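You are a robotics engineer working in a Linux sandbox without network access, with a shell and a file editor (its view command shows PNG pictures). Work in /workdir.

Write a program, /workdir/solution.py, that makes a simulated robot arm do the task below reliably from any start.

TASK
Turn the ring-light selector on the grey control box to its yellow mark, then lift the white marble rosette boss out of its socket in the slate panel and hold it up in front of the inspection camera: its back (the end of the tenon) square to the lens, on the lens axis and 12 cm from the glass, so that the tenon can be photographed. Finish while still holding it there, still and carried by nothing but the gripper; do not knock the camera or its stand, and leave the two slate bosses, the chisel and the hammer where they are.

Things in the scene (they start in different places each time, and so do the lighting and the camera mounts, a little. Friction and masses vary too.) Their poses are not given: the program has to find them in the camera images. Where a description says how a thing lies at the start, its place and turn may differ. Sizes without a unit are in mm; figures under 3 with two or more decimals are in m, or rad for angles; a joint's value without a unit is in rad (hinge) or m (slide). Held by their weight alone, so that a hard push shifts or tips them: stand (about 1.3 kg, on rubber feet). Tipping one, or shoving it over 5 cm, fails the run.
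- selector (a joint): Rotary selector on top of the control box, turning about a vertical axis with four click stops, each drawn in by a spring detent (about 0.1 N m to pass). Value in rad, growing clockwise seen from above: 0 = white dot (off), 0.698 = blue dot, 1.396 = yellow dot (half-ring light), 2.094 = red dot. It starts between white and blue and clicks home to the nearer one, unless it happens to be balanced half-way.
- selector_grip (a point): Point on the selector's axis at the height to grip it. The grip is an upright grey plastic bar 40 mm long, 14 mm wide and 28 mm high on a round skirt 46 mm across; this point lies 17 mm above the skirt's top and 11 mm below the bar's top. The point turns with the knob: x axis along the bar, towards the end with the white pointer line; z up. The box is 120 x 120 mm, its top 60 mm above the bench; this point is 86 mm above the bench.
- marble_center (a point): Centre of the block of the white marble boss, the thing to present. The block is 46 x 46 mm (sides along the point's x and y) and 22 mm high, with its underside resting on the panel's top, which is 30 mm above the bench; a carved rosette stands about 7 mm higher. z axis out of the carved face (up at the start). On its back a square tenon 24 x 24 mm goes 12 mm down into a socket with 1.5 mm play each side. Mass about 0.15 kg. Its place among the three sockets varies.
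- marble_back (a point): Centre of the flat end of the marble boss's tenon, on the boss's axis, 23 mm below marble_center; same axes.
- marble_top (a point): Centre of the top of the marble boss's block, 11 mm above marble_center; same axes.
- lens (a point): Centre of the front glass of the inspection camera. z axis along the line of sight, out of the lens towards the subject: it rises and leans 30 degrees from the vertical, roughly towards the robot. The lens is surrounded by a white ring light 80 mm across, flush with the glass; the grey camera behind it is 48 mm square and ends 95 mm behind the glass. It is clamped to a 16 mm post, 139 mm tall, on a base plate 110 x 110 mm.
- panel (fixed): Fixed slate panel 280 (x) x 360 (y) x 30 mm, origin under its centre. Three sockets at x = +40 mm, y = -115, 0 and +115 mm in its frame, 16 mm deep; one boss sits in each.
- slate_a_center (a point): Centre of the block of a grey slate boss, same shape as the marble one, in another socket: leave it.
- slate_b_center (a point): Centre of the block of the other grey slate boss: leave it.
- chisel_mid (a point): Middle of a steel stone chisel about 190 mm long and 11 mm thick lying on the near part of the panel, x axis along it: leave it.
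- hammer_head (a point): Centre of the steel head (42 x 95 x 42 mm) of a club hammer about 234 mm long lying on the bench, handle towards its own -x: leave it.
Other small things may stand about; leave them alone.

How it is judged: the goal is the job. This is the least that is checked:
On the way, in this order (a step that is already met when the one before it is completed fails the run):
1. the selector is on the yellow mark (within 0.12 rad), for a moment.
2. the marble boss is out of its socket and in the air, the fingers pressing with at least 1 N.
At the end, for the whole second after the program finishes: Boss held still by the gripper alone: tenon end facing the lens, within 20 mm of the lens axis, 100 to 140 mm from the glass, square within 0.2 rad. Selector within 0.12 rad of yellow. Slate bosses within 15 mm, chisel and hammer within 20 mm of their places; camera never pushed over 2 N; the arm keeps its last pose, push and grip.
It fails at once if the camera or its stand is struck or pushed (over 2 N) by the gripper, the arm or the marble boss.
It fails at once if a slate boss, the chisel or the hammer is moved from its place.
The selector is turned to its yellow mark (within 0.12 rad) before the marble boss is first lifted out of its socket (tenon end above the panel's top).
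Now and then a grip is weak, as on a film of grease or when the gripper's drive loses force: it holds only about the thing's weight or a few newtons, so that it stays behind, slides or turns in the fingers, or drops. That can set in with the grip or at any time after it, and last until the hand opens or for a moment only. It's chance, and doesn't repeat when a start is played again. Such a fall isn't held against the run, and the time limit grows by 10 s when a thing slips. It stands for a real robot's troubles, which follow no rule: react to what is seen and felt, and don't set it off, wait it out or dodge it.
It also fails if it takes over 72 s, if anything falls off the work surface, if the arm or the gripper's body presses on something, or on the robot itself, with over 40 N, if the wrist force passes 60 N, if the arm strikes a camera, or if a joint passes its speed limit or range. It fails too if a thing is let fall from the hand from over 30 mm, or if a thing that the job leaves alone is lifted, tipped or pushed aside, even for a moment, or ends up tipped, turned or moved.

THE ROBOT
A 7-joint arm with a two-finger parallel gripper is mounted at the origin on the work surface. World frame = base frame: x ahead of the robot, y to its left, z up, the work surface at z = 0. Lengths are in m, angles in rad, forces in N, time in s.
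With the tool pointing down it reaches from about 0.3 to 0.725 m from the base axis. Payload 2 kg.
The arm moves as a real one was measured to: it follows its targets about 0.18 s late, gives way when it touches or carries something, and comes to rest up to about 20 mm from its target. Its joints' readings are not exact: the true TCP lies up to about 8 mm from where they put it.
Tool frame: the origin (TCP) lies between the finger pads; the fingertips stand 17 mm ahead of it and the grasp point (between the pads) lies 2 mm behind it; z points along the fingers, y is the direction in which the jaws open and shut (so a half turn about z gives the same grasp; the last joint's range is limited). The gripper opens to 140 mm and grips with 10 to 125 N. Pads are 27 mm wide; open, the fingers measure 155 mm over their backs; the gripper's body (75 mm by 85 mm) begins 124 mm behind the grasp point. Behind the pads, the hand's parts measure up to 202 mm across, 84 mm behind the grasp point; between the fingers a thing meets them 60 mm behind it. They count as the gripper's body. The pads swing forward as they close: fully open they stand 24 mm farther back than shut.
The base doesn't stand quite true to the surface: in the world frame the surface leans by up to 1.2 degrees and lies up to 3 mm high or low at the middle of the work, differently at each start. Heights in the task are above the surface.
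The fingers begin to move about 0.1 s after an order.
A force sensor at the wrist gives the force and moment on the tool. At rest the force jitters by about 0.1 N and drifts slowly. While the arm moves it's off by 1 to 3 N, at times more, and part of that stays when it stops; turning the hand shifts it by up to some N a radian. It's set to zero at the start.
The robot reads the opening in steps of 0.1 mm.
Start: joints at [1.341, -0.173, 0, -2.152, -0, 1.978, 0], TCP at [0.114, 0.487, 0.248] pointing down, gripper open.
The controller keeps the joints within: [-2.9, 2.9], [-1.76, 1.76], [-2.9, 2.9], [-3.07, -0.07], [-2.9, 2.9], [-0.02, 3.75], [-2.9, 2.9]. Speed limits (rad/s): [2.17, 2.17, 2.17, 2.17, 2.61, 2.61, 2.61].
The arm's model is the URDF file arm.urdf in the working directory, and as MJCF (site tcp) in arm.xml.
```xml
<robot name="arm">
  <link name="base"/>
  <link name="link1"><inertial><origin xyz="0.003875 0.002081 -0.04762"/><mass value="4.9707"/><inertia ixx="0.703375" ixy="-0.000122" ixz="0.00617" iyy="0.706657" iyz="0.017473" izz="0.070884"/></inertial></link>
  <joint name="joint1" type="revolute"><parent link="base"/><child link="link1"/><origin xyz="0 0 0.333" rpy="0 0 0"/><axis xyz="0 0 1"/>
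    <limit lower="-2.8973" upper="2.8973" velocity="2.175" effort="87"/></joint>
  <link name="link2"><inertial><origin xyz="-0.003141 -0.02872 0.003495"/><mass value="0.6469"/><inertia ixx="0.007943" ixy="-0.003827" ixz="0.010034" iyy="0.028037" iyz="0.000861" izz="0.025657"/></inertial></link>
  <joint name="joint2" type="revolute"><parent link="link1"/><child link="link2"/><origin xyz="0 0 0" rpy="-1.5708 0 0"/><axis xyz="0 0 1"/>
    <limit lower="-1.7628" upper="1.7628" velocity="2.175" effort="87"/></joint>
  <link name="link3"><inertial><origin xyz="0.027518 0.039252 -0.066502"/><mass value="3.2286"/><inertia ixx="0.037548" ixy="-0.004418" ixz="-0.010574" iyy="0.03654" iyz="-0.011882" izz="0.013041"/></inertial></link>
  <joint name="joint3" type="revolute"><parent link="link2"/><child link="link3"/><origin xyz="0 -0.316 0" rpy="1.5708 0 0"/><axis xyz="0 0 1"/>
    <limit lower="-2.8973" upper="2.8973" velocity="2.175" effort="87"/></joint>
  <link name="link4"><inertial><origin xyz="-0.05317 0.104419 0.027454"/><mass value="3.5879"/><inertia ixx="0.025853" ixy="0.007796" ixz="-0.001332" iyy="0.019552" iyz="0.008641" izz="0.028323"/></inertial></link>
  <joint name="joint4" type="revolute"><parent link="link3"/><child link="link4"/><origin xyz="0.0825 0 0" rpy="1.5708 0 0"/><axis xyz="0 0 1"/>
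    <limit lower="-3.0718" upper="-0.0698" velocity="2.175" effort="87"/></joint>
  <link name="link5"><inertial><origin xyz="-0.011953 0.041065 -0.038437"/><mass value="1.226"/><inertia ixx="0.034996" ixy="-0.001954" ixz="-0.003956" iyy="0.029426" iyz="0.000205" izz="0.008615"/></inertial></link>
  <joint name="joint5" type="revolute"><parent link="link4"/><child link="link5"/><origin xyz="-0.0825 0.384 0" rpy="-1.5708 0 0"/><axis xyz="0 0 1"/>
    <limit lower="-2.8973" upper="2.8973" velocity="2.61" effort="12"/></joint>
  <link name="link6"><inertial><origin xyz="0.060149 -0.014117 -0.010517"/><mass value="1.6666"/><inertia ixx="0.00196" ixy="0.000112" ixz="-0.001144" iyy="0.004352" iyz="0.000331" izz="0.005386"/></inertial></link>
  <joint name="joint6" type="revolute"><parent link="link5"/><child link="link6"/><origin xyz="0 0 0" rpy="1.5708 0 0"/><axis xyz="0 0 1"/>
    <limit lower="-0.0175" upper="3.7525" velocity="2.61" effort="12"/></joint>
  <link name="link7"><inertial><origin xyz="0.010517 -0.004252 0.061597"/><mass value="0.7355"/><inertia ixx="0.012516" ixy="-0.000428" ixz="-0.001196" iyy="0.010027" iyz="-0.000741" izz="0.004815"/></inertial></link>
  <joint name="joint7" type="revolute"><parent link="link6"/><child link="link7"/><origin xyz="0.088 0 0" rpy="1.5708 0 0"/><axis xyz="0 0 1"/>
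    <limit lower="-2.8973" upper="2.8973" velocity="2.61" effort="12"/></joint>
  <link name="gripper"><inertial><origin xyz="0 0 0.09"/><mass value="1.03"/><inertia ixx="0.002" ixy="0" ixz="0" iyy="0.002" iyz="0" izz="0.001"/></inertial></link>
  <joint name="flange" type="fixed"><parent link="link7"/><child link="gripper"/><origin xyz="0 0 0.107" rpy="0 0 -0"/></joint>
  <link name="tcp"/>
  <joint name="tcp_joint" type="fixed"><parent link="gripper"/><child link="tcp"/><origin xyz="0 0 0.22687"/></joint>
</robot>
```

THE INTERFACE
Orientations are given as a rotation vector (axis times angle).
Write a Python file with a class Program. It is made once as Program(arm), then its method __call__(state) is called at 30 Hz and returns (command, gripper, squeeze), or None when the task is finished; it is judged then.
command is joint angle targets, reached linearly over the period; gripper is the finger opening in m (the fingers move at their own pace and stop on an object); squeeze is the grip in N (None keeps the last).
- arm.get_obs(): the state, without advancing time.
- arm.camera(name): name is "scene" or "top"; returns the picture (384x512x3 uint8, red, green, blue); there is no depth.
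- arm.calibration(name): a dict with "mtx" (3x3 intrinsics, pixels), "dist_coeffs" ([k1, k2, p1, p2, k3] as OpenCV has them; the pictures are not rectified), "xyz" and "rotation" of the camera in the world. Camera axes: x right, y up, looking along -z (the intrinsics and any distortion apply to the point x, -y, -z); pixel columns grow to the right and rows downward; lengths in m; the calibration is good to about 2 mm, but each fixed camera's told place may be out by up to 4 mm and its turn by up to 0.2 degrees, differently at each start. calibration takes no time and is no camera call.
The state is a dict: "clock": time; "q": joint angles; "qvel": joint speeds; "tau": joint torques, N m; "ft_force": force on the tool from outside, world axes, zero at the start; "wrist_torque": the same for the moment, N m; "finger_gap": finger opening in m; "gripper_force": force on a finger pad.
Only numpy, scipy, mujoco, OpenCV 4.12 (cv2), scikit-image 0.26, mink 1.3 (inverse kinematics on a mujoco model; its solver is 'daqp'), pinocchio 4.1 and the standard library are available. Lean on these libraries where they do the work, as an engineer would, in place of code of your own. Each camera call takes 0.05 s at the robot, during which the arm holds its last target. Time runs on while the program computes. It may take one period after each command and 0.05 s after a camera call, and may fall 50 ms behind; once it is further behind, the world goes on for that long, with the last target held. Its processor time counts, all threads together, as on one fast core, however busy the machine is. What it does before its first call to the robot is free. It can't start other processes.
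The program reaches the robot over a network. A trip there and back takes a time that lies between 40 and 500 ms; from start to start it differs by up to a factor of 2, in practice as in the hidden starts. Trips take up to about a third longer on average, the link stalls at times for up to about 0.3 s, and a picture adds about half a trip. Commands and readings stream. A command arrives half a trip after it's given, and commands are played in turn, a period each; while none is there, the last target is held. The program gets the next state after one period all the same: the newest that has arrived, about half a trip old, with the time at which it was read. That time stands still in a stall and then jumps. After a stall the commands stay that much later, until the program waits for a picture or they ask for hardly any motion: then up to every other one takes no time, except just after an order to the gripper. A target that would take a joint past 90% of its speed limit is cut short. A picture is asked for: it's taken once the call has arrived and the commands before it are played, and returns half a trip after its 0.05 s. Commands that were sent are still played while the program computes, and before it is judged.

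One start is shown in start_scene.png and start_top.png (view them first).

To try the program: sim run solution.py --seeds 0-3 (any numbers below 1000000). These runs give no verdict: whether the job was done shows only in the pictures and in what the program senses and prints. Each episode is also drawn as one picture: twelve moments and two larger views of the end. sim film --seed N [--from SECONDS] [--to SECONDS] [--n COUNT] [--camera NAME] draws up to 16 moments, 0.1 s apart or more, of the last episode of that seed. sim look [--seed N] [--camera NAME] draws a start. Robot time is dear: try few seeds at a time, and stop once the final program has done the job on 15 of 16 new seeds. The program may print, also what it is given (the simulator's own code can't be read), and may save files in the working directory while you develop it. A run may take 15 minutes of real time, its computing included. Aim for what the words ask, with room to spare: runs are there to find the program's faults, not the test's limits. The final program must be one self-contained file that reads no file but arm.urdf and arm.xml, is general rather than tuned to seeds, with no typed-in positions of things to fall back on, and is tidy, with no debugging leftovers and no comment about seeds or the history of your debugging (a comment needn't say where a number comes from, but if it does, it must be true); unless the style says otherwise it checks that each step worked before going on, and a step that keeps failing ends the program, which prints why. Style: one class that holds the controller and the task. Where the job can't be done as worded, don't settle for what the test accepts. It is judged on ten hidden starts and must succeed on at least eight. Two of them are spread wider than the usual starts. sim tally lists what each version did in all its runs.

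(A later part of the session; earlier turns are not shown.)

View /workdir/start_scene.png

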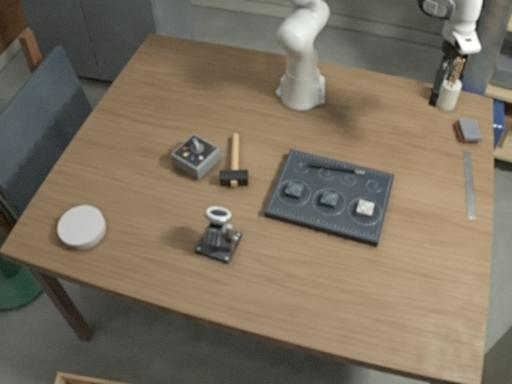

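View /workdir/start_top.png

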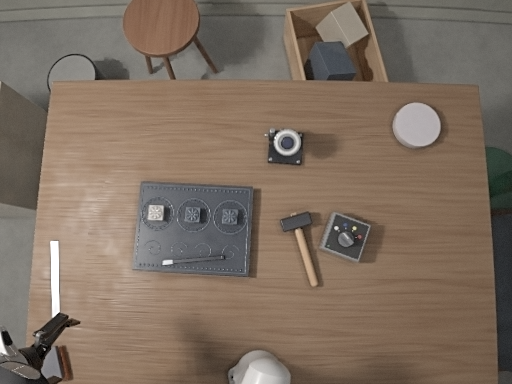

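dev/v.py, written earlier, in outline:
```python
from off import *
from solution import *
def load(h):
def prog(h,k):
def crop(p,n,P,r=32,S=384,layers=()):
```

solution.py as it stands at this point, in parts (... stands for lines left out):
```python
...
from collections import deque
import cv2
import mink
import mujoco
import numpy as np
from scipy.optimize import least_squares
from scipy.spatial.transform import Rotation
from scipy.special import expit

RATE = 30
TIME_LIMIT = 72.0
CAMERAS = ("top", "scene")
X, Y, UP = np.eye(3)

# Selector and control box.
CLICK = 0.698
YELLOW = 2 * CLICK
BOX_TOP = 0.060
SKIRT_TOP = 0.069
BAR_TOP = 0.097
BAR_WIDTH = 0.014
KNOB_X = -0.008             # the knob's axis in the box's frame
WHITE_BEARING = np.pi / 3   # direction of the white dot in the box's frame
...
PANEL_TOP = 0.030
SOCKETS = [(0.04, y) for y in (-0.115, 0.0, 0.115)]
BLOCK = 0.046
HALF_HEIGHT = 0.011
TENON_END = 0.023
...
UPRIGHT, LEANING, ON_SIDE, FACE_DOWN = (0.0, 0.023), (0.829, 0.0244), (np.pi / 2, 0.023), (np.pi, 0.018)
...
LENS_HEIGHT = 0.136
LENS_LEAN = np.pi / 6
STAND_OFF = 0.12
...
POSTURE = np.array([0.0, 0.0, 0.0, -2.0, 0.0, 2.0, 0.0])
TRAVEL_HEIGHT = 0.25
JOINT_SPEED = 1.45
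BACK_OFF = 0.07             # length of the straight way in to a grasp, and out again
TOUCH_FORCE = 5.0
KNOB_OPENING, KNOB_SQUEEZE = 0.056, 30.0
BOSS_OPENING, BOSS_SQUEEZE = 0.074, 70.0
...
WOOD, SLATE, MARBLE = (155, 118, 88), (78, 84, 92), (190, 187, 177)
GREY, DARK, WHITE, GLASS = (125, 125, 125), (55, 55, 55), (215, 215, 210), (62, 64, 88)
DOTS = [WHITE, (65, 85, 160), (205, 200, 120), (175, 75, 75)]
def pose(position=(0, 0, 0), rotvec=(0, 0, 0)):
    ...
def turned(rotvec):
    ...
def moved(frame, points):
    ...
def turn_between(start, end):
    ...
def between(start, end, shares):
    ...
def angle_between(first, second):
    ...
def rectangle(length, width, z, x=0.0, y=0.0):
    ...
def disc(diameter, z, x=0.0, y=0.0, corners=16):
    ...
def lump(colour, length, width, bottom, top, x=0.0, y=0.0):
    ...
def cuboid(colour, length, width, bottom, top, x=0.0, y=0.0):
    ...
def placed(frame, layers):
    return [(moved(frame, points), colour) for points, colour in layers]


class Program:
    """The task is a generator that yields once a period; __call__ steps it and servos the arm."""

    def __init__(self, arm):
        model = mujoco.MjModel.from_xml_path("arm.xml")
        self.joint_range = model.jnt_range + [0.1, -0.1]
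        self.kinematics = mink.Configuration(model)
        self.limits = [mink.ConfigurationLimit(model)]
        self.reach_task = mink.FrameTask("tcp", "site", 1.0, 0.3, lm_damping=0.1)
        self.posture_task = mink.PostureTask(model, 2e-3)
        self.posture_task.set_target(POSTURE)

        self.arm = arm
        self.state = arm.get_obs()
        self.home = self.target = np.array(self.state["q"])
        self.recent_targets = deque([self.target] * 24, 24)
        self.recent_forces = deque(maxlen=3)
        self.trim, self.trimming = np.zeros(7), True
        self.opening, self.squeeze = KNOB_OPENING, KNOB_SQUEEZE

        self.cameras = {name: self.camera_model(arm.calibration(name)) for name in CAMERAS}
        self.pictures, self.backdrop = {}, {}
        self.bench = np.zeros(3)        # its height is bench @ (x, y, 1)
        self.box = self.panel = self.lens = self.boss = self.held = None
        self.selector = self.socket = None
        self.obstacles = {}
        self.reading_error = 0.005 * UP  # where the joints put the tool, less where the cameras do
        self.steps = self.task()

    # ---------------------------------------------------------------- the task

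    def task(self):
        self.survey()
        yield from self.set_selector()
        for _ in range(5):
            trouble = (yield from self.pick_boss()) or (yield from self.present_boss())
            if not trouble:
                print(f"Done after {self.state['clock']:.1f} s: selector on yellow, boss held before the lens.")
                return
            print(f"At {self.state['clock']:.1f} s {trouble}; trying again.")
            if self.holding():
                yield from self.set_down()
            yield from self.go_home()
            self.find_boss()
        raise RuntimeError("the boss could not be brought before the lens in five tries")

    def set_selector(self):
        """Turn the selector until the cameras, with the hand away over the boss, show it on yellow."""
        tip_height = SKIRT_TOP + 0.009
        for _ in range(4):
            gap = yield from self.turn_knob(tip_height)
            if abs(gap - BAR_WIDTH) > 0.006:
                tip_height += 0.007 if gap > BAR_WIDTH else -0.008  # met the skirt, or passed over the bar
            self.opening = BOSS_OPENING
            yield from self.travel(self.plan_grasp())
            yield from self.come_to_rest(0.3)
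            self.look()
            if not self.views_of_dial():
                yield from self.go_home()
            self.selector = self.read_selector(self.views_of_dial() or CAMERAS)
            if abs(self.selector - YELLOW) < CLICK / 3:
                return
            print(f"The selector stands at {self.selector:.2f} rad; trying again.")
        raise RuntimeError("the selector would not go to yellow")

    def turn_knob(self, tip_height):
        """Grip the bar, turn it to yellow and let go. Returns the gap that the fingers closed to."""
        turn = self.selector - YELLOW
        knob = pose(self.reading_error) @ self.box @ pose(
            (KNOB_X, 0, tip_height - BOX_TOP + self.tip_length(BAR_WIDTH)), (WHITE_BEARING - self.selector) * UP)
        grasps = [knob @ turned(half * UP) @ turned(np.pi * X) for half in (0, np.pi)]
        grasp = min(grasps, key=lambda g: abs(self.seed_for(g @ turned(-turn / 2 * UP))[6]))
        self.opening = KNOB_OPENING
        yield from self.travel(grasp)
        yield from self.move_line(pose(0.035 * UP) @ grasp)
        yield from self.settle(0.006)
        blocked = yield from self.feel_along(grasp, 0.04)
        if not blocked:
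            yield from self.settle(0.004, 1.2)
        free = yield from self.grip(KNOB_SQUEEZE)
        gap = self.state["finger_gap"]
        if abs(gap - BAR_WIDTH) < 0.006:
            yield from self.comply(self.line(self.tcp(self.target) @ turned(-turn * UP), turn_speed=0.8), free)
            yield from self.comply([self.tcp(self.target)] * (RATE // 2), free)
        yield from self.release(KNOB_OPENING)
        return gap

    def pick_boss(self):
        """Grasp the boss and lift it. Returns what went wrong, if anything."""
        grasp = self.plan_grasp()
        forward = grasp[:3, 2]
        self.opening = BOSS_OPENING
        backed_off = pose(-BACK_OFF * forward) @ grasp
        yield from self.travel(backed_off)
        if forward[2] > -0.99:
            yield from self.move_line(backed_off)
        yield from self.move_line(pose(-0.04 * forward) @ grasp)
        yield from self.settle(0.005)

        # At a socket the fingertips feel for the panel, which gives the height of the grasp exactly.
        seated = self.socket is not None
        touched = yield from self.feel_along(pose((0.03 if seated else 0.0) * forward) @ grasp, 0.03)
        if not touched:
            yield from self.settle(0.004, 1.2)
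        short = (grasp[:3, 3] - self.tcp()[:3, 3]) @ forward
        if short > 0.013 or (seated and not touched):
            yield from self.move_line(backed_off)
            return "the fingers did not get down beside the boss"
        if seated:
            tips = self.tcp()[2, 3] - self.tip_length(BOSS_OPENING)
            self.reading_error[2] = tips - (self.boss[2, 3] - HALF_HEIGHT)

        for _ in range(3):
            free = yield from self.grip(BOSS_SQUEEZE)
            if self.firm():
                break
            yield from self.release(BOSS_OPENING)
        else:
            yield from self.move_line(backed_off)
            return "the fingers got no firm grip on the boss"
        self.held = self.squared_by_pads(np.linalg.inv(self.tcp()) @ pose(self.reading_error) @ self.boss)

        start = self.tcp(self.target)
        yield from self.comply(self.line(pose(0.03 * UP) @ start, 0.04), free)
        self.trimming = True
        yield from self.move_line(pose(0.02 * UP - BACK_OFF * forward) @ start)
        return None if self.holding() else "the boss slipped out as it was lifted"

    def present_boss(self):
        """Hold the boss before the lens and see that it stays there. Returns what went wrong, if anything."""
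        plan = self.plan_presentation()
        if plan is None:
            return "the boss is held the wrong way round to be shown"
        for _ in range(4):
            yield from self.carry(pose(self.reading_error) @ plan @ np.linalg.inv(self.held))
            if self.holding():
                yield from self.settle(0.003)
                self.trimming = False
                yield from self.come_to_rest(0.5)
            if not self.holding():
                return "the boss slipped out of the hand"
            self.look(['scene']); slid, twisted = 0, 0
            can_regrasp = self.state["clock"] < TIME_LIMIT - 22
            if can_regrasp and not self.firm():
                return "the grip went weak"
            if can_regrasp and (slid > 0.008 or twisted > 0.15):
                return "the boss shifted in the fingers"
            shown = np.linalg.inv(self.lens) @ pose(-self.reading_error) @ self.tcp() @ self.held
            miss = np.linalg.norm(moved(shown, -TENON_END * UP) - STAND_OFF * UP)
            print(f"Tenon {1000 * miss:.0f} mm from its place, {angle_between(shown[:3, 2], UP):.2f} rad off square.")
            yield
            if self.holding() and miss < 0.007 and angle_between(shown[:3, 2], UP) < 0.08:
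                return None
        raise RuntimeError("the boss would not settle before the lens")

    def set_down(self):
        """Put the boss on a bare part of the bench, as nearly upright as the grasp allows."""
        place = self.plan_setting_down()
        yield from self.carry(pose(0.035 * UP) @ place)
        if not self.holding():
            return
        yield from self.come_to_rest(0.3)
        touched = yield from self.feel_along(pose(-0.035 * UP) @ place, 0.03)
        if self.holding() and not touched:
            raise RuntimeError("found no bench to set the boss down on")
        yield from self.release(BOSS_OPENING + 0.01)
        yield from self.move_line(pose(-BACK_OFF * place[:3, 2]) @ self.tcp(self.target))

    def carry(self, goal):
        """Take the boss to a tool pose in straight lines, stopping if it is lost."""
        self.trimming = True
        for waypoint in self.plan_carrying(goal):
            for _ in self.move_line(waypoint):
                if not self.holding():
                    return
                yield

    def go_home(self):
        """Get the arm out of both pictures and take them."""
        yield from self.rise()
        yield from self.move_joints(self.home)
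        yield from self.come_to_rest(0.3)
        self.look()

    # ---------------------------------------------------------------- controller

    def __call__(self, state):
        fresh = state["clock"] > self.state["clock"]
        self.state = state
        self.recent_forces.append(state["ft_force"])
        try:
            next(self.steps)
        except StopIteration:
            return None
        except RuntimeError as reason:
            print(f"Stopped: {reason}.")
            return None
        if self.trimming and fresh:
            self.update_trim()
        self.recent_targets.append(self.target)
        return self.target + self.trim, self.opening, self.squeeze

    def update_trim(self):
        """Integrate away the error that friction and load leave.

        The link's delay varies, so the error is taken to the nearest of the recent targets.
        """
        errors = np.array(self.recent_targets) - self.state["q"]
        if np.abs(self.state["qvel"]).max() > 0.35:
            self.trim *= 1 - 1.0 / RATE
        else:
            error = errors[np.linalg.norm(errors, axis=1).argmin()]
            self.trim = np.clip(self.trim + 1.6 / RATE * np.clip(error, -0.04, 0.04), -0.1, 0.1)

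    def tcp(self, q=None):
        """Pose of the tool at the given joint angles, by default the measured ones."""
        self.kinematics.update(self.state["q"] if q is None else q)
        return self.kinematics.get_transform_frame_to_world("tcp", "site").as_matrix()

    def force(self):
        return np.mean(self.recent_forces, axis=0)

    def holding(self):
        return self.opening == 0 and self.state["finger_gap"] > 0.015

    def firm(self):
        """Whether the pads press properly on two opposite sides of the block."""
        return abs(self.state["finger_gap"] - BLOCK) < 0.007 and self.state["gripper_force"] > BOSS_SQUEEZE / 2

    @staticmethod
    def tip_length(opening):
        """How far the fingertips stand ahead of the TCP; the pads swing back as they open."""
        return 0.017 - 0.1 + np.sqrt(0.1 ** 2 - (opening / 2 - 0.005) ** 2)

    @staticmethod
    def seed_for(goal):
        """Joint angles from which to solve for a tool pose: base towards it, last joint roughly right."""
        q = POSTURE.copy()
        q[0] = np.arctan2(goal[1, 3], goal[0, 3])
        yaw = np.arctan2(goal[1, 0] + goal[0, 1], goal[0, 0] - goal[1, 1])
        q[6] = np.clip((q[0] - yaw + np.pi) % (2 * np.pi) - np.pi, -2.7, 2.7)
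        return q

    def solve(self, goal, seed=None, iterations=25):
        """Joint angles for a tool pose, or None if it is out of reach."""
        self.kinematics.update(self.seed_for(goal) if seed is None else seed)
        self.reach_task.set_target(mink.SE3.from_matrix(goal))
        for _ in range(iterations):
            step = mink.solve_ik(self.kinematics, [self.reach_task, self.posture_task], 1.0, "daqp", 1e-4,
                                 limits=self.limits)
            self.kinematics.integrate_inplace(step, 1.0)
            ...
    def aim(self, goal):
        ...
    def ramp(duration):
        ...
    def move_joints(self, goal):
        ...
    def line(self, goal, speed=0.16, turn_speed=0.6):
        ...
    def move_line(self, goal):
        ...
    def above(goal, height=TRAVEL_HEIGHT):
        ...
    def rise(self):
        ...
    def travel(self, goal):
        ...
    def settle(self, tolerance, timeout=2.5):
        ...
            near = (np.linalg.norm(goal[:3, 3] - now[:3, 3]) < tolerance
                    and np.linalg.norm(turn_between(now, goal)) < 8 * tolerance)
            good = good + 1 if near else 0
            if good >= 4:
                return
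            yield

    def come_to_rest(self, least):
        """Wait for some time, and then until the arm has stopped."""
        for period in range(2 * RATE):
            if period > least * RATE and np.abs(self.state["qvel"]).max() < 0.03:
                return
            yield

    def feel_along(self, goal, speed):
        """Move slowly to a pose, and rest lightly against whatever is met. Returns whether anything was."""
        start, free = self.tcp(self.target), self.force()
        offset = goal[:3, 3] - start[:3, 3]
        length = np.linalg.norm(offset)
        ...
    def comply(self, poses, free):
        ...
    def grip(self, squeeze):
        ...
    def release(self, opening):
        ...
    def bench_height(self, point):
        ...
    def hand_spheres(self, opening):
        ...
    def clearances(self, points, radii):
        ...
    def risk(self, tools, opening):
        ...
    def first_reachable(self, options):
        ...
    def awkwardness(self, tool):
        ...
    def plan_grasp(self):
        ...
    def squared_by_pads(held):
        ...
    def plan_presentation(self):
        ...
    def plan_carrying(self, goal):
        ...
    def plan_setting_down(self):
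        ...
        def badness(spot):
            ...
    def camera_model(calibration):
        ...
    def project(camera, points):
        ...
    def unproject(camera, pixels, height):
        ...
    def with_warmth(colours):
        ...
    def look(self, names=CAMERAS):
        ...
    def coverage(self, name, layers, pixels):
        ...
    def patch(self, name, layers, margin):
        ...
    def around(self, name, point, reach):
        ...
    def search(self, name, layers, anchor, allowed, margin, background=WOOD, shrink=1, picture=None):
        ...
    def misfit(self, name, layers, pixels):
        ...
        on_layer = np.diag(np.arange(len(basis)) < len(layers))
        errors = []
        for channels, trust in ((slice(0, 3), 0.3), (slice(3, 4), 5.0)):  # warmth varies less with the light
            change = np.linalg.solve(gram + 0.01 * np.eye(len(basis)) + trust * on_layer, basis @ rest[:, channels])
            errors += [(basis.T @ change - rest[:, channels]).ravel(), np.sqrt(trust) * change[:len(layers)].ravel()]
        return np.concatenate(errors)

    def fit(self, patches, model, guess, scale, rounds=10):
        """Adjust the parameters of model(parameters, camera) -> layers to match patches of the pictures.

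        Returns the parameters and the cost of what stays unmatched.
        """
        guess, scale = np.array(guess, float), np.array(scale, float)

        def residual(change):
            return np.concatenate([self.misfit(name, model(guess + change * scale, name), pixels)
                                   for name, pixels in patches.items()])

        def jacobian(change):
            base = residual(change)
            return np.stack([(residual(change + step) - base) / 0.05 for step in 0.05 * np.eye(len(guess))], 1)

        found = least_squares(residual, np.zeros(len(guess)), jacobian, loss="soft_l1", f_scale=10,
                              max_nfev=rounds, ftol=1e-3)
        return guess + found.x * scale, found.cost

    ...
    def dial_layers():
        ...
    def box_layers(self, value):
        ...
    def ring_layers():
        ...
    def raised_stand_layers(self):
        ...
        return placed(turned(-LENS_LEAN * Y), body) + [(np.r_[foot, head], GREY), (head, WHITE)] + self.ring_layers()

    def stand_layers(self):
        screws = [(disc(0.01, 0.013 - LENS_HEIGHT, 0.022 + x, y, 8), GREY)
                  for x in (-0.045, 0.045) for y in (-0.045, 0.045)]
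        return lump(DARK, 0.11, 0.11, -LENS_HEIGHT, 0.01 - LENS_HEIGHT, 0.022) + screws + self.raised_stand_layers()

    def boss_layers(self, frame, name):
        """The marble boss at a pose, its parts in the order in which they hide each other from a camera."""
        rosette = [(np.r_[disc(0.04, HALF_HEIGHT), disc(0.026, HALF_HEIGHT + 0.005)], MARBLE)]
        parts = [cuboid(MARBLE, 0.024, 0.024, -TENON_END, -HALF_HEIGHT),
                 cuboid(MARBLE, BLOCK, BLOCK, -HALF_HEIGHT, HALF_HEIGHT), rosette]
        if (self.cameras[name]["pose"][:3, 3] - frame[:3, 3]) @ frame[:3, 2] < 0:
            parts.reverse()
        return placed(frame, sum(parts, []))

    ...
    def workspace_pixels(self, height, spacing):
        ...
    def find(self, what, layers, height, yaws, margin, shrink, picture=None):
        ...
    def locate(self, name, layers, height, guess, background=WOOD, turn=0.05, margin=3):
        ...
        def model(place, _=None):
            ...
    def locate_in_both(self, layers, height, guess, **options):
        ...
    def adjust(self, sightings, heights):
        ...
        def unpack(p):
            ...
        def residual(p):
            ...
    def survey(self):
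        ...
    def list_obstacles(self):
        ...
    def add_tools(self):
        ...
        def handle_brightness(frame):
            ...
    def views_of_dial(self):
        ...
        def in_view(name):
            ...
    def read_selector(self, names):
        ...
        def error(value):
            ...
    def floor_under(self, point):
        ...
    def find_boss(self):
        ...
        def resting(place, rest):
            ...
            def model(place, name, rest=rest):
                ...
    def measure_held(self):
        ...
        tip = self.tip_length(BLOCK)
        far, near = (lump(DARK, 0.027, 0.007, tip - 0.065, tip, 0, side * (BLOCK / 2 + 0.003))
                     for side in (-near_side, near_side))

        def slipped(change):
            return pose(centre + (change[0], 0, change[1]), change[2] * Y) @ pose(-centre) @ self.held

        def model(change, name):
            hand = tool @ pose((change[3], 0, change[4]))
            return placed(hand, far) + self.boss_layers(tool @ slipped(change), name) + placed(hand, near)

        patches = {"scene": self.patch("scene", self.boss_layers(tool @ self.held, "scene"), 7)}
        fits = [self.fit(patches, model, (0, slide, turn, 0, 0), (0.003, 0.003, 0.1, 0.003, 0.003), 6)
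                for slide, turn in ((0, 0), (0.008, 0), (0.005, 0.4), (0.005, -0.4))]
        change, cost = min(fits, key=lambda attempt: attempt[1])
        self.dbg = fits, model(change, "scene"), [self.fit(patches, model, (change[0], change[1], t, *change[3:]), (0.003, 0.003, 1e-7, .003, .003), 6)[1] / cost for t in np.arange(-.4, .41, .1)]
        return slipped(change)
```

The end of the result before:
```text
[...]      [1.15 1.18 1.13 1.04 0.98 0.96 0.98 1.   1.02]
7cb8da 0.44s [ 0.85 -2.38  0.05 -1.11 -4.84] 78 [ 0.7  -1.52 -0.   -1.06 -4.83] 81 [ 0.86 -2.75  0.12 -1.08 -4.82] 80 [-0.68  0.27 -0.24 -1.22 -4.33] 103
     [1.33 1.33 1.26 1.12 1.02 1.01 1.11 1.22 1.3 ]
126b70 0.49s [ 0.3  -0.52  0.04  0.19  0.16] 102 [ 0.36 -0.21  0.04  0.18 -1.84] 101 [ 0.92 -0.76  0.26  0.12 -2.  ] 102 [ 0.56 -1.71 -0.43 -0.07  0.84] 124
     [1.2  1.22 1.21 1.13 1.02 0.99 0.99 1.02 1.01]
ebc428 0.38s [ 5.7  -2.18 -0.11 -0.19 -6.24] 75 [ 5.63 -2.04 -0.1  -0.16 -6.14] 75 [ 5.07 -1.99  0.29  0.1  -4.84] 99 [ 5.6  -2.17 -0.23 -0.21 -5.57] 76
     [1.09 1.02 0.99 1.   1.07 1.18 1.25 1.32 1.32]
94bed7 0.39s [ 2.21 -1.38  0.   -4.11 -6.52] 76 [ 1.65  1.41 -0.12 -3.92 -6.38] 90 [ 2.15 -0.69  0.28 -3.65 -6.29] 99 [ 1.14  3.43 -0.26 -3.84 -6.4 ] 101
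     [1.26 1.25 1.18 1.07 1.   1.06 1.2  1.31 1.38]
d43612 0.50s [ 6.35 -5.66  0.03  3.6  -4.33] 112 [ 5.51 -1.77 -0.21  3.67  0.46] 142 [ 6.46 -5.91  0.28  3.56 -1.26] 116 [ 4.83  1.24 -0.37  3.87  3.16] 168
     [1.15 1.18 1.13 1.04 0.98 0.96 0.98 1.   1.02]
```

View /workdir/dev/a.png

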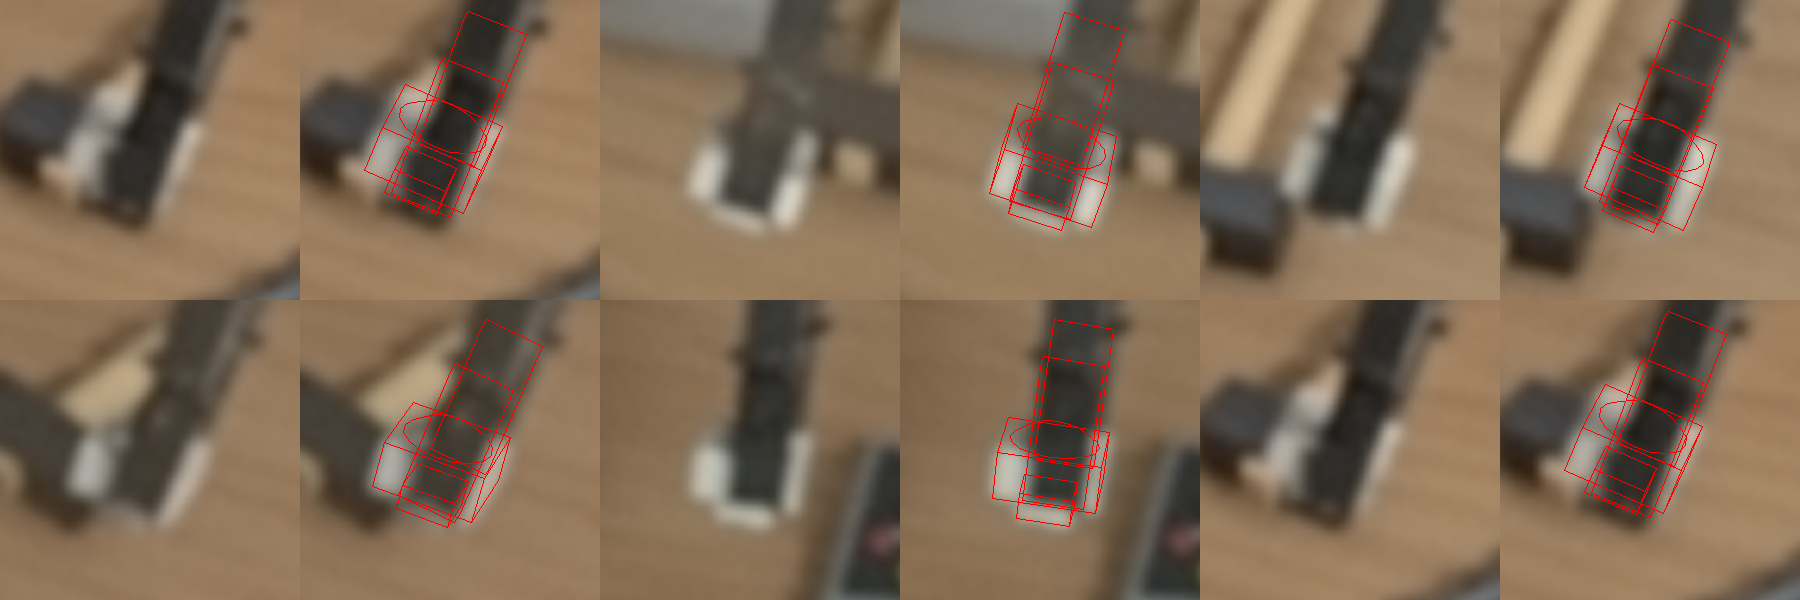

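```bash
cd /workdir/dev; export OMP_NUM_THREADS=1 OPENBLAS_NUM_THREADS=1; cat > weak.py <<'E'
import pickle,glob,numpy as np
for f in sorted(glob.glob('/workdir/data/r_*.pkl')):
    L=pickle.load(open(f,'rb'))[0]
    a=np.array([(l['finger_gap']*1e3,l['gripper_force']) for l in L if l['ph'].startswith(('present','pick_boss/comply','pick_boss/move')) and l['finger_gap']<.06])
    k=np.array([(l['finger_gap']*1e3,l['gripper_force']) for l in L if l['ph'].endswith(('turn_knob/comply','selector/comply'))])
    print(f[-10:-4],a.min(0).round(1),a.max(0).round(1),k.min(0).round(1),k.max(0).round(1))
E
python weak.py; cat > v4.py <<'E'
from v import *
import types
P={h:full(h,-1) for h in 'd43612 7cb8da 126b70 ebc428 94bed7 ca0b48 7354ee 4fa9e9 4ac3ce 4691eb 19f829'.split()}
def mk(kind):
    def bl(self,frame,name):
        ros=[(np.r_[disc(0.04,HALF_HEIGHT),disc(0.026,HALF_HEIGHT+0.005)],MARBLE)]
        t=cuboid(MARBLE,.024,.024,-TENON_END,-HALF_HEIGHT);b=cuboid(MARBLE,BLOCK,BLOCK,-HALF_HEIGHT,HALF_HEIGHT)
        if kind==0: l=t+b+ros
        if kind==1: l=t[:1]+b[:1]
        if kind==2: l=t[:1]+b[:1]+b[-1:]
        if kind==3: l=t[:1]+b[:1]+b[-1:]+ros
        return placed(frame,l)
    return bl
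for kind in (1,2,3):
  print('kind',kind)
  for h,p in P.items():
    p.boss_layers=types.MethodType(mk(kind),p);p.measure_held();fits,lay,curve=p.dbg
    c,e=min(fits,key=lambda a:a[1]);print(h,np.round(c*[1e3,1e3,1,1e3,1e3],2),np.round(curve,2))
E
python v4.py
```

```text
021c9a [42.6 71.6] [42.6 71.6] [12.4 30.7] [12.4 30.8]
126b70 [42.9 71.4] [42.9 71.6] [12.4 31.9] [12.4 32. ]
19f829 [42.8 71.1] [42.8 71.2] [12.5 32.2] [12.5 32.7]
23ab74 [0. 0.] [55.  71.3] [12.7 31.9] [12.7 32.7]
2916d3 [42.9 71.7] [42.9 71.7] [12.4 30.5] [12.5 30.6]
31d475 [0. 0.] [55.  71.7] [12.4 32.6] [12.4 32.8]
4691eb [42.9 71.5] [42.9 71.8] [12.5 31.7] [12.5 32.5]
4ac3ce [42.8 71.4] [42.8 71.5] [12.5 33.4] [12.5 33.7]
4fa9e9 [42.8 71.7] [42.8 71.7] [12.4 31.1] [12.4 31.6]
7354ee [42.9 71. ] [42.9 71.2] [12.7 31. ] [12.7 31.3]
7be8f8 [42.6 71.5] [42.6 71.5] [12.5 30.3] [12.5 30.5]
7cb8da [42.9 71.4] [42.9 71.6] [12.2 30.5] [12.2 30.6]
94bed7 [42.9 71.5] [42.9 71.6] [12.2 31. ] [12.2 31.6]
ca0b48 [42.9 71.5] [42.9 71.7] [12.4 33.1] [12.4 33.6]
d43612 [42.9 70.4] [42.9 71. ] [12.4 32.3] [12.4 32.5]
ebc428 [42.3 12.7] [45.4 77. ] [12.5 31.5] [12.5 31.7]
kind 1
d43612 [ 6.45 -5.75 -0.03  3.73 -2.73] [1.17 1.15 1.09 1.02 1.   1.02 1.04 1.09 1.15]
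7cb8da [-0.27  2.72 -0.32 -1.52 -5.05] [1.   1.   1.   1.02 1.01 1.02 1.09 1.18 1.25]
126b70 [ 0.34  0.09  0.06  0.17 -1.81] [1.22 1.21 1.16 1.09 1.02 1.01 1.08 1.12 1.17]
ebc428 [ 5.3  -0.27 -0.09  0.06 -6.21] [1.12 1.08 1.03 1.   1.04 1.14 1.19 1.2  1.23]
94bed7 [ 2.5   1.5  -0.11 -3.73 -6.64] [1.05 1.05 1.02 1.   1.02 1.11 1.21 1.29 1.34]
ca0b48 [-3.66  5.21  0.14 -1.18 -6.69] [1.8  1.66 1.49 1.3  1.12 1.01 1.02 1.17 1.24]
7354ee [ 23.93  -9.01   0.19  19.43 -13.25] [1.22 1.18 1.14 1.09 1.05 1.01 1.   1.   0.99]
4fa9e9 [-25.63  10.78   0.06 -14.84  -3.44] [1.4  1.3  1.18 1.08 1.02 1.01 1.1  1.2  1.29]
4ac3ce [ 32.4  -10.84   0.04  48.07 -21.45] [1.4  1.31 1.2  1.09 1.   1.   1.07 1.21 1.2 ]
4691eb [ 57.38 -15.45   0.06  64.22 -19.34] [1.36 1.25 1.15 1.05 0.97 0.95 0.99 1.05 1.05]
19f829 [-65.95  28.16   0.03 -54.69  15.46] [1.31 1.21 1.11 1.01 0.96 1.01 1.14 1.37 1.48]
kind 2
d43612 [ 6.4  -4.53 -0.    3.66 -4.82] [1.14 1.16 1.1  1.04 1.   1.   1.02 1.06 1.08]
7cb8da [ 0.81 -1.6   0.03 -1.09 -4.55] [1.43 1.37 1.25 1.12 1.01 1.06 1.28 1.53 1.71]
126b70 [ 0.6   0.77  0.05  0.2  -1.19] [1.17 1.18 1.17 1.1  1.02 1.   1.06 1.13 1.11]
ebc428 [ 5.81 -1.15 -0.13 -0.14 -6.12] [1.1  1.04 1.   1.01 1.1  1.25 1.35 1.38 1.41]
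94bed7 [ 2.47 -0.94  0.   -4.02 -6.16] [1.25 1.25 1.18 1.07 1.   1.04 1.15 1.3  1.44]
ca0b48 [-3.57  4.52  0.12 -2.91 -5.22] [2.53 2.31 1.93 1.54 1.2  1.01 1.09 1.43 1.63]
7354ee [ 24.96  -4.27   0.07  19.62 -14.79] [1.25 1.2  1.12 1.05 1.01 1.   1.02 1.09 1.16]
4fa9e9 [-80.59  37.6    0.04  -1.94  -9.96] [1.2  1.21 1.14 1.04 0.99 1.03 1.17 1.28 1.33]
4ac3ce [ 17.56  -4.67   0.06  51.36 -22.68] [1.16 1.26 1.19 1.09 1.01 0.99 1.03 1.13 1.18]
4691eb [ 57.79 -16.3    0.05  64.86 -20.08] [2.02 1.75 1.44 1.16 0.96 0.96 1.13 1.37 1.51]
19f829 [-63.57  28.14   0.71 -53.7   13.24] [1.28 1.26 1.15 1.03 0.96 0.97 1.07 1.28 1.48]
kind 3
d43612 [ 6.81 -5.69  0.2   3.78 -2.76] [1.15 1.14 1.1  1.04 1.   1.   0.99 1.01 1.04]
7cb8da [ 0.72 -1.68  0.04 -1.03 -4.55] [1.43 1.37 1.24 1.12 1.01 1.05 1.24 1.49 1.69]
126b70 [ 0.42 -0.46  0.1   0.16  0.65] [1.22 1.23 1.21 1.13 1.04 1.   1.01 1.06 1.11]
ebc428 [ 5.83 -0.93 -0.12 -0.2  -6.02] [1.11 1.05 1.   1.01 1.09 1.25 1.35 1.37 1.4 ]
94bed7 [ 2.52 -0.8   0.   -4.15 -6.2 ] [1.25 1.25 1.18 1.07 1.   1.05 1.15 1.25 1.35]
ca0b48 [-3.02  4.56  0.15 -3.92 -4.64] [2.62 2.4  2.01 1.6  1.25 1.03 1.03 1.24 1.39]
7354ee [ 22.69  -2.6    0.16  20.25 -15.17] [1.2  1.17 1.12 1.08 1.04 1.01 0.99 1.02 1.1 ]
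4fa9e9 [-57.91  27.54   0.08  -2.1  -10.09] [1.19 1.2  1.15 1.06 1.01 1.   1.08 1.21 1.35]
4ac3ce [ 17.52  -4.15   0.1   51.36 -22.69] [1.14 1.24 1.2  1.11 1.03 0.99 1.   1.04 1.08]
4691eb [ 60.42 -17.     0.09  62.83 -19.76] [2.24 1.89 1.54 1.23 1.   0.91 1.04 1.28 1.37]
19f829 [-64.    29.27   0.66 -55.77  13.54] [1.28 1.29 1.17 1.07 0.98 0.97 1.03 1.16 1.31]
```

```bash
cd /workdir/dev; python - <<'E'
import pickle
L=pickle.load(open('/workdir/data/r_ebc428.pkl','rb'))[0]
for i,l in enumerate(L):
    if l['clock']>17 and abs(l['gripper_force']-71.5)>1 and l['finger_gap']<.047: print(round(l['clock'],2),l['ph'],l['finger_gap'],round(l['gripper_force'],1),l['ft_force'].round(1))
E
cd ..; sim film --seed 14 --from 26 --to 27.5 --n 1
```

View /workdir/pics/film_29_14.png

```text
19.66 pick_boss/grip/comply 0.042912 69.2 [ 0.3 -1.2  1. ]
24.05 present_boss/settle 0.043954999999999994 52.6 [ 0.4  0.5 -2. ]
24.09 present_boss/settle 0.045295999999999996 16.6 [ 0.5  0.3 -2. ]
24.11 present_boss/settle 0.045445 12.7 [ 0.2  0.3 -1.4]
24.16 present_boss/settle 0.042316 76.8 [-0.4 -0.  -2.6]
24.19 present_boss/settle 0.042316 76.9 [ 0.2  0.9 -1.6]
24.22 present_boss/settle 0.042316 76.9 [ 0.3  0.8 -1.7]
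24.25 present_boss/settle 0.042316 76.9 [ 0.5  0.7 -1.7]
24.29 present_boss/settle 0.042316 76.9 [ 0.2  0.5 -1.6]
24.32 present_boss/settle 0.042316 76.9 [ 0.   0.2 -1.4]
24.36 present_boss/settle 0.042316 76.9 [-0.2  0.3 -1.4]
24.38 present_boss/settle 0.042316 76.9 [-0.2  0.6 -1.5]
24.42 present_boss/settle 0.042316 76.9 [ 0.2  0.4 -1.3]
24.46 present_boss/settle 0.042316 76.9 [ 0.3  0.4 -1.6]
24.49 present_boss/settle 0.042316 76.9 [ 0.2  0.7 -1.8]
24.52 present_boss/settle 0.042316 76.9 [ 0.5  0.4 -1.4]
24.56 present_boss/settle 0.042316 76.9 [ 0.8  0.7 -1.4]
24.59 present_boss/settle 0.042316 76.9 [ 0.3  0.5 -1.8]
24.62 present_boss/settle 0.042316 76.9 [ 0.2  0.4 -1.7]
24.66 present_boss/settle 0.042316 76.9 [ 0.8  0.2 -1.8]
24.69 present_boss/settle 0.042316 76.9 [ 0.3  0.6 -1.7]
24.73 present_boss/settle 0.042316 76.9 [ 0.3  0.4 -1.7]
24.76 present_boss/settle 0.042316 76.9 [ 0.4  0.7 -2. ]
24.79 present_boss/settle 0.042316 76.9 [ 0.7  0.9 -1.4]
24.82 present_boss/settle 0.042316 76.9 [ 0.2  0.4 -1.8]
24.86 present_boss/settle 0.042316 76.9 [ 0.6  0.2 -1.4]
24.88 present_boss/settle 0.042316 76.9 [ 0.5  0.6 -1.3]
24.93 present_boss/settle 0.042316 76.9 [ 0.6  0.8 -1.6]
24.96 present_boss/settle 0.042316 76.9 [ 0.6  0.7 -1.7]
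24.98 present_boss/settle 0.042316 76.9 [ 0.7  0.9 -2. ]
25.02 present_boss/settle 0.042316 76.9 [ 0.3  1.3 -1.9]
25.06 present_boss/settle 0.042316 76.9 [ 0.5  0.8 -1.6]
25.07 present_boss/settle 0.042316 76.9 [ 0.9  0.8 -2. ]
25.12 present_boss/settle 0.042316 76.9 [ 0.5  0.7 -1.7]
25.15 present_boss/settle 0.042316 76.9 [ 0.6  0.3 -1.8]
25.18 present_boss/settle 0.042316 76.9 [ 0.6  0.6 -1.7]
25.22 present_boss/settle 0.042316 76.9 [ 0.1  0.6 -1.8]
25.26 present_boss/settle 0.042316 76.9 [ 0.6  1.  -2.1]
25.29 present_boss/settle 0.042316 77.0 [ 0.6  0.7 -1.9]
25.32 present_boss/settle 0.042316 77.0 [ 0.5  0.7 -1.8]
25.35 present_boss/settle 0.042316 77.0 [ 0.3  0.4 -2.2]
25.38 present_boss/settle 0.042316 77.0 [-0.1  0.1 -2.3]
25.42 present_boss/settle 0.042316 77.0 [ 0.4  0.3 -2.4]
25.46 present_boss/settle 0.042316 77.0 [ 0.5  0.4 -2. ]
25.49 present_boss/settle 0.042316 77.0 [ 0.3  0.6 -2.3]
25.52 present_boss/settle 0.042316 77.0 [ 0.2  0.7 -2. ]
25.56 present_boss/settle 0.042316 77.0 [ 0.1  0.3 -2.1]
25.58 present_boss/settle 0.042316 77.0 [ 0.   0.5 -1.9]
25.62 present_boss/settle 0.042316 77.0 [ 0.1  0.7 -1.9]
25.65 present_boss/come_to_rest 0.042316 77.0 [-0.1  0.7 -1.5]
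25.69 present_boss/come_to_rest 0.042316 77.0 [ 0.3  0.4 -1.7]
25.73 present_boss/come_to_rest 0.042316 77.0 [ 0.1  0.7 -1.5]
25.76 present_boss/come_to_rest 0.042316 77.0 [-0.   0.6 -1.8]
25.79 present_boss/come_to_rest 0.042316 77.0 [ 0.1  0.7 -1.7]
25.82 present_boss/come_to_rest 0.042316 77.0 [-0.3  0.7 -1.7]
25.86 present_boss/come_to_rest 0.042316 77.0 [ 0.2  0.9 -1.4]
25.89 present_boss/come_to_rest 0.042316 77.0 [ 0.3  0.5 -2.1]
25.92 present_boss/come_to_rest 0.042316 77.0 [ 0.6  0.9 -1.8]
25.96 present_boss/come_to_rest 0.042316 77.0 [ 0.5  0.8 -1.8]
25.99 present_boss/come_to_rest 0.042316 77.0 [ 0.2  0.8 -1.7]
26.02 present_boss/come_to_rest 0.042316 77.0 [ 0.4  0.3 -1.6]
26.05 present_boss/come_to_rest 0.042316 77.0 [ 0.4  0.6 -1.6]
26.09 present_boss/come_to_rest 0.042316 77.0 [ 0.4  0.5 -1.7]
26.12 present_boss/come_to_rest 0.042316 77.0 [ 0.5  0.7 -1.5]
26.16 present_boss/come_to_rest 0.042316 77.0 [ 0.4  0.5 -1.4]
26.18 present_boss 0.042316 77.0 [ 0.7  0.7 -1.6]
26.55  0.042316 77.0 [ 0.5  0.4 -1.5]
picture: /workdir/pics/part_0_14.png
```

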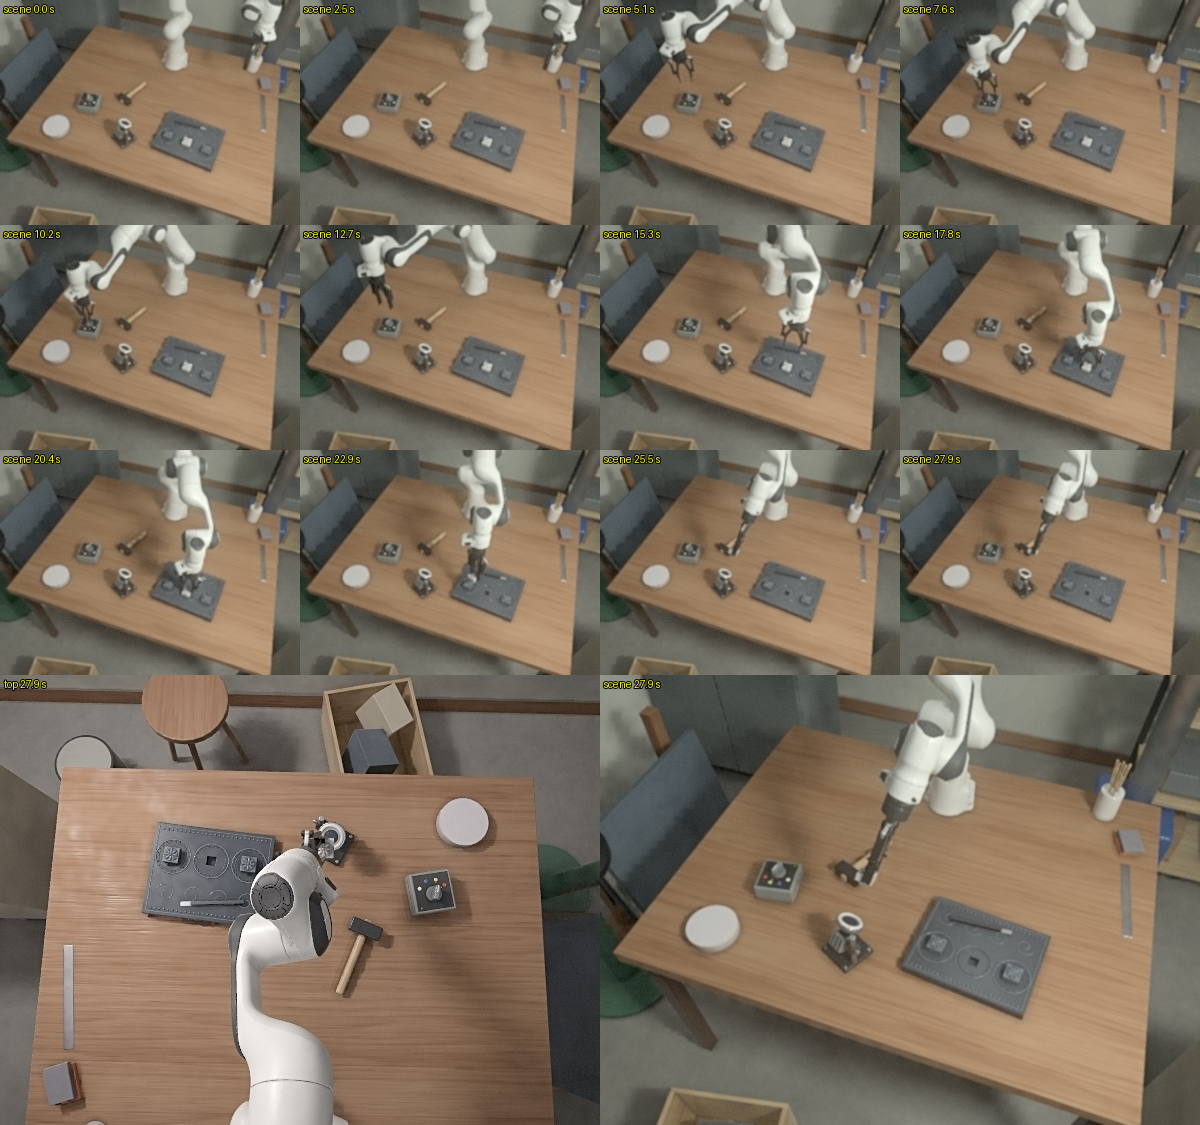

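```bash
cd /workdir; python - <<'E'
s=open('solution.py').read()
a=s.index('        for _ in range(4):\n            yield from self.carry(');b=s.index('    def set_down(')
s=s[:a]+'''        as_grasped, unsteady = self.held, 0
        for _ in range(5):
            yield from self.carry(pose(self.reading_error) @ plan @ np.linalg.inv(self.held))
            if self.holding():
                yield from self.settle(0.003)
                self.trimming = False
                yield from self.come_to_rest(0.5)
            if not self.holding():
                return "the boss slipped out of the hand"

            was_firm = self.firm()
            self.look(["scene"])
            self.held = self.measure_held()
            still = yield from self.stays_still()
            unsteady += not still
            slid = np.linalg.norm((self.held - as_grasped)[:3, 3])
            twisted = np.linalg.norm(turn_between(as_grasped, self.held))
            if not self.holding():
                return "the boss slipped out of the hand"
            if self.state["clock"] < TIME_LIMIT - REGRASP_TIME:
                if not (was_firm or self.firm()):
                    return "the grip went weak"
                if slid > 0.014 or twisted > 0.3 or unsteady > 1:
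                    return "the boss shifted in the fingers"

            shown = np.linalg.inv(self.lens) @ pose(-self.reading_error) @ self.tcp() @ self.held
            miss = np.linalg.norm(moved(shown, -TENON_END * UP) - STAND_OFF * UP)
            skew = angle_between(shown[:3, 2], UP)
            print(f"The tenon is {1000 * miss:.0f} mm from its place and {skew:.2f} rad off square.")
            if still and miss < 0.006 and skew < 0.06:
                return None
        raise RuntimeError("the boss would not settle before the lens")

    def stays_still(self):
        """Whether a second picture of the held boss, a little later, is the same as the last."""
        columns, rows = self.patch("scene", self.boss_layers(self.tcp() @ self.held, "scene"), 3).T
        before = self.pictures["scene"][rows, columns, :3]
        yield from self.wait(0.2)
        self.look(["scene"])
        yield from self.wait(0.15)
        self.dbg_still = np.std(self.pictures["scene"][rows, columns, :3] - before)
        return np.std(self.pictures["scene"][rows, columns, :3] - before) < 4.0

'''+s[b:]
s=s.replace("TIME_LIMIT = 72.0","TIME_LIMIT = 72.0\nREGRASP_TIME = 28.0         # to set the boss down, find it, pick it up and show it again")
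s=s.replace('''    def come_to_rest(self, least):
        """Wait for some time, and then until the arm has stopped."""
        for period in range(2 * RATE):
            if period > least * RATE and np.abs(self.state["qvel"]).max() < 0.03:
                return
            yield
''','''    @staticmethod
    def wait(duration):
        yield from range(round(duration * RATE))

    def come_to_rest(self, least):
        """Wait for some time, and then until the arm has stopped."""
        yield from self.wait(least)
        for _ in range(2 * RATE):
            if np.abs(self.state["qvel"]).max() < 0.03:
                return
            yield
''')
s=s.replace("scale, rounds=10):","scale, rounds=10, pull=0.0):").replace('''        Returns the parameters and the cost of what stays unmatched.''','''        `pull` draws them towards zero. Returns them, and the cost of what stays unmatched.''')
s=s.replace('''            return np.concatenate([self.misfit(name, model(guess + change * scale, name), pixels)
                                   for name, pixels in patches.items()])''','''            values = guess + change * scale
            errors = [self.misfit(name, model(values, name), pixels) for name, pixels in patches.items()]
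            return np.concatenate([*errors, np.repeat(pull * values / scale, 100)])''')
a=s.index('        def model(change, name):\n            hand = tool')
s=s[:a]+'''        def model(change, name):
            """The boss's slide along x and z and its turn, then the hand's own offset along x and z."""
            hand = tool @ pose((change[3], 0, change[4]))
            return placed(hand, far) + self.boss_layers(tool @ slipped(change), name, plain=True) + placed(hand, near)

        patches = {"scene": self.patch("scene", self.boss_layers(tool @ self.held, "scene"), 8)}
        fits = [self.fit(patches, model, (0, slide, turn, 0, 0), (0.003, 0.003, 0.07, 0.003, 0.003), 6, pull=2.0)
                for slide, turn in ((0, 0), (0.01, 0), (0.005, 0.4), (0.005, -0.4))]
        change, _ = min(fits, key=lambda attempt: attempt[1])
        self.dbg = fits, model(change, "scene"), []
        print("seen", change)
        if abs(change[2]) < 0.1:  # the picture is too coarse to tell a smaller turn
            change[2] = 0.0
        return slipped(change)
'''
a=s.index('    def boss_layers(');b=s.index('        if (self.cameras[name]["pose"][:3, 3] - frame')
s=s[:a]+'''    def boss_layers(self, frame, name, plain=False):
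        """The marble boss at a pose, its parts in the order in which they hide each other from a camera."""
        tenon = cuboid(MARBLE, 0.024, 0.024, -TENON_END, -HALF_HEIGHT)
        block = cuboid(MARBLE, BLOCK, BLOCK, -HALF_HEIGHT, HALF_HEIGHT)
        rosette = [(np.r_[disc(0.04, HALF_HEIGHT), disc(0.026, HALF_HEIGHT + 0.005)], MARBLE)]
        parts = [tenon[:1], block[:1] + block[-2:]] if plain else [tenon, block, rosette]
'''+s[b:]
s=s.replace("if short > 0.013","if short > 0.012")
open('solution.py','w').write(s)
E
cd dev; export OMP_NUM_THREADS=1 OPENBLAS_NUM_THREADS=1; cat > v5.py <<'E'
from v import *
import glob
for f in sorted(glob.glob('data/r_*.pkl')):
    h=f[-10:-4]
    if 'reading_error' not in load(h)[1][0]: continue
    p=full(h,1);print(h,p.views_of_dial(),[round(p.read_selector(n),2) for n in (CAMERAS,['top'],['scene'])],round(p.selector,2))
    if h not in('31d475','23ab74'):
        p=full(h,-1);p.measure_held()
E
python v5.py; cat > v6.py <<'E'
from v import *
L=[]
for a in sys.argv[1:]:
    h,k=a.split(':');p=full(h,int(k));t=time.time();p.find_boss()
    print(a,'%.1fs'%(time.time()-t),p.boss[:3,3],[(int(c/1e3),round(r[0],1)) for c,r,_ in sorted(p.dbg,key=lambda a:a[0])])
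    for n in CAMERAS: L+=[crop(p,n,p.boss[:3,3],20,300),crop(p,n,p.boss[:3,3],20,300,p.boss_layers(p.boss,n))]
    try:
        g=p.plan_grasp();p.held=np.linalg.inv(g)@pose(p.reading_error)@p.boss;print('  grasp',g[:3,2],'skew',angle_between(p.held[:3,2],-UP).round(2),'showable',p.plan_presentation() is not None)
    except RuntimeError as e: print(e)
save('dev/a.png',grid(L,4))
E
python v6.py 31d475:2 23ab74:2
```

View /workdir/dev/a.png

```text
126b70 ['top', 'scene'] [np.float64(1.25), np.float64(1.37), np.float64(1.14)] 0.61
seen [0.0006 0.0004 0.0591 0.0002 0.0004]
19f829 ['top', 'scene'] [np.float64(1.25), np.float64(1.31), np.float64(1.14)] -0.03
seen [-0.011   0.0072  0.0932 -0.0165  0.0008]
23ab74 ['top', 'scene'] [np.float64(1.2), np.float64(1.2), np.float64(1.25)] 0.5
31d475 ['top', 'scene'] [np.float64(1.25), np.float64(1.31), np.float64(1.25)] 0.56
4691eb ['top', 'scene'] [np.float64(1.25), np.float64(1.25), np.float64(1.2)] 0.61
seen [ 0.025  -0.005   0.0393  0.0457 -0.0136]
4ac3ce ['top', 'scene'] [np.float64(1.25), np.float64(1.25), np.float64(1.25)] -0.03
seen [ 0.0032  0.      0.0415  0.0166 -0.0103]
4fa9e9 ['top', 'scene'] [np.float64(1.37), np.float64(1.37), np.float64(1.49)] 0.61
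seen [-0.0057  0.0032  0.092  -0.0031 -0.0089]
7354ee ['top', 'scene'] [np.float64(1.31), np.float64(1.31), np.float64(1.25)] 0.67
seen [ 0.0121  0.0021  0.0528  0.0065 -0.0081]
7cb8da ['top', 'scene'] [np.float64(1.25), np.float64(1.31), np.float64(1.2)] 0.03
seen [ 0.0008 -0.0016  0.0265 -0.0011 -0.0045]
94bed7 ['top', 'scene'] [np.float64(1.37), np.float64(1.43), np.float64(1.25)] 0.03
seen [ 0.0024 -0.0011  0.0118 -0.004  -0.0061]
ca0b48 ['top', 'scene'] [np.float64(1.25), np.float64(1.31), np.float64(1.2)] 0.03
seen [-0.002   0.0039  0.1169 -0.0019 -0.0053]
d43612 ['top', 'scene'] [np.float64(1.25), np.float64(1.31), np.float64(1.25)] 0.03
seen [ 0.0064 -0.0046  0.0007  0.0037 -0.0048]
ebc428 ['top', 'scene'] [np.float64(1.25), np.float64(1.25), np.float64(1.14)] 0.61
seen [ 0.0058 -0.0009 -0.1109 -0.0001 -0.0061]
31d475:2 2.4s [ 0.8943 -0.013   0.0241] [(387, 1.6), (412, 1.6), (415, 0.8), (415, 0.8), (512, 3.1), (521, 3.1), (536, 0.0), (539, 0.0)]
the hand cannot get at the boss without touching something else
23ab74:2 2.4s [ 0.8072 -0.0099  0.0177] [(278, 3.1), (278, 3.1), (291, 0.0), (291, 0.0), (303, 0.8), (335, 0.8), (339, 1.6), (345, 1.6)]
  grasp [ 0.3761 -0.6109 -0.6967] skew 2.34 showable False
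```

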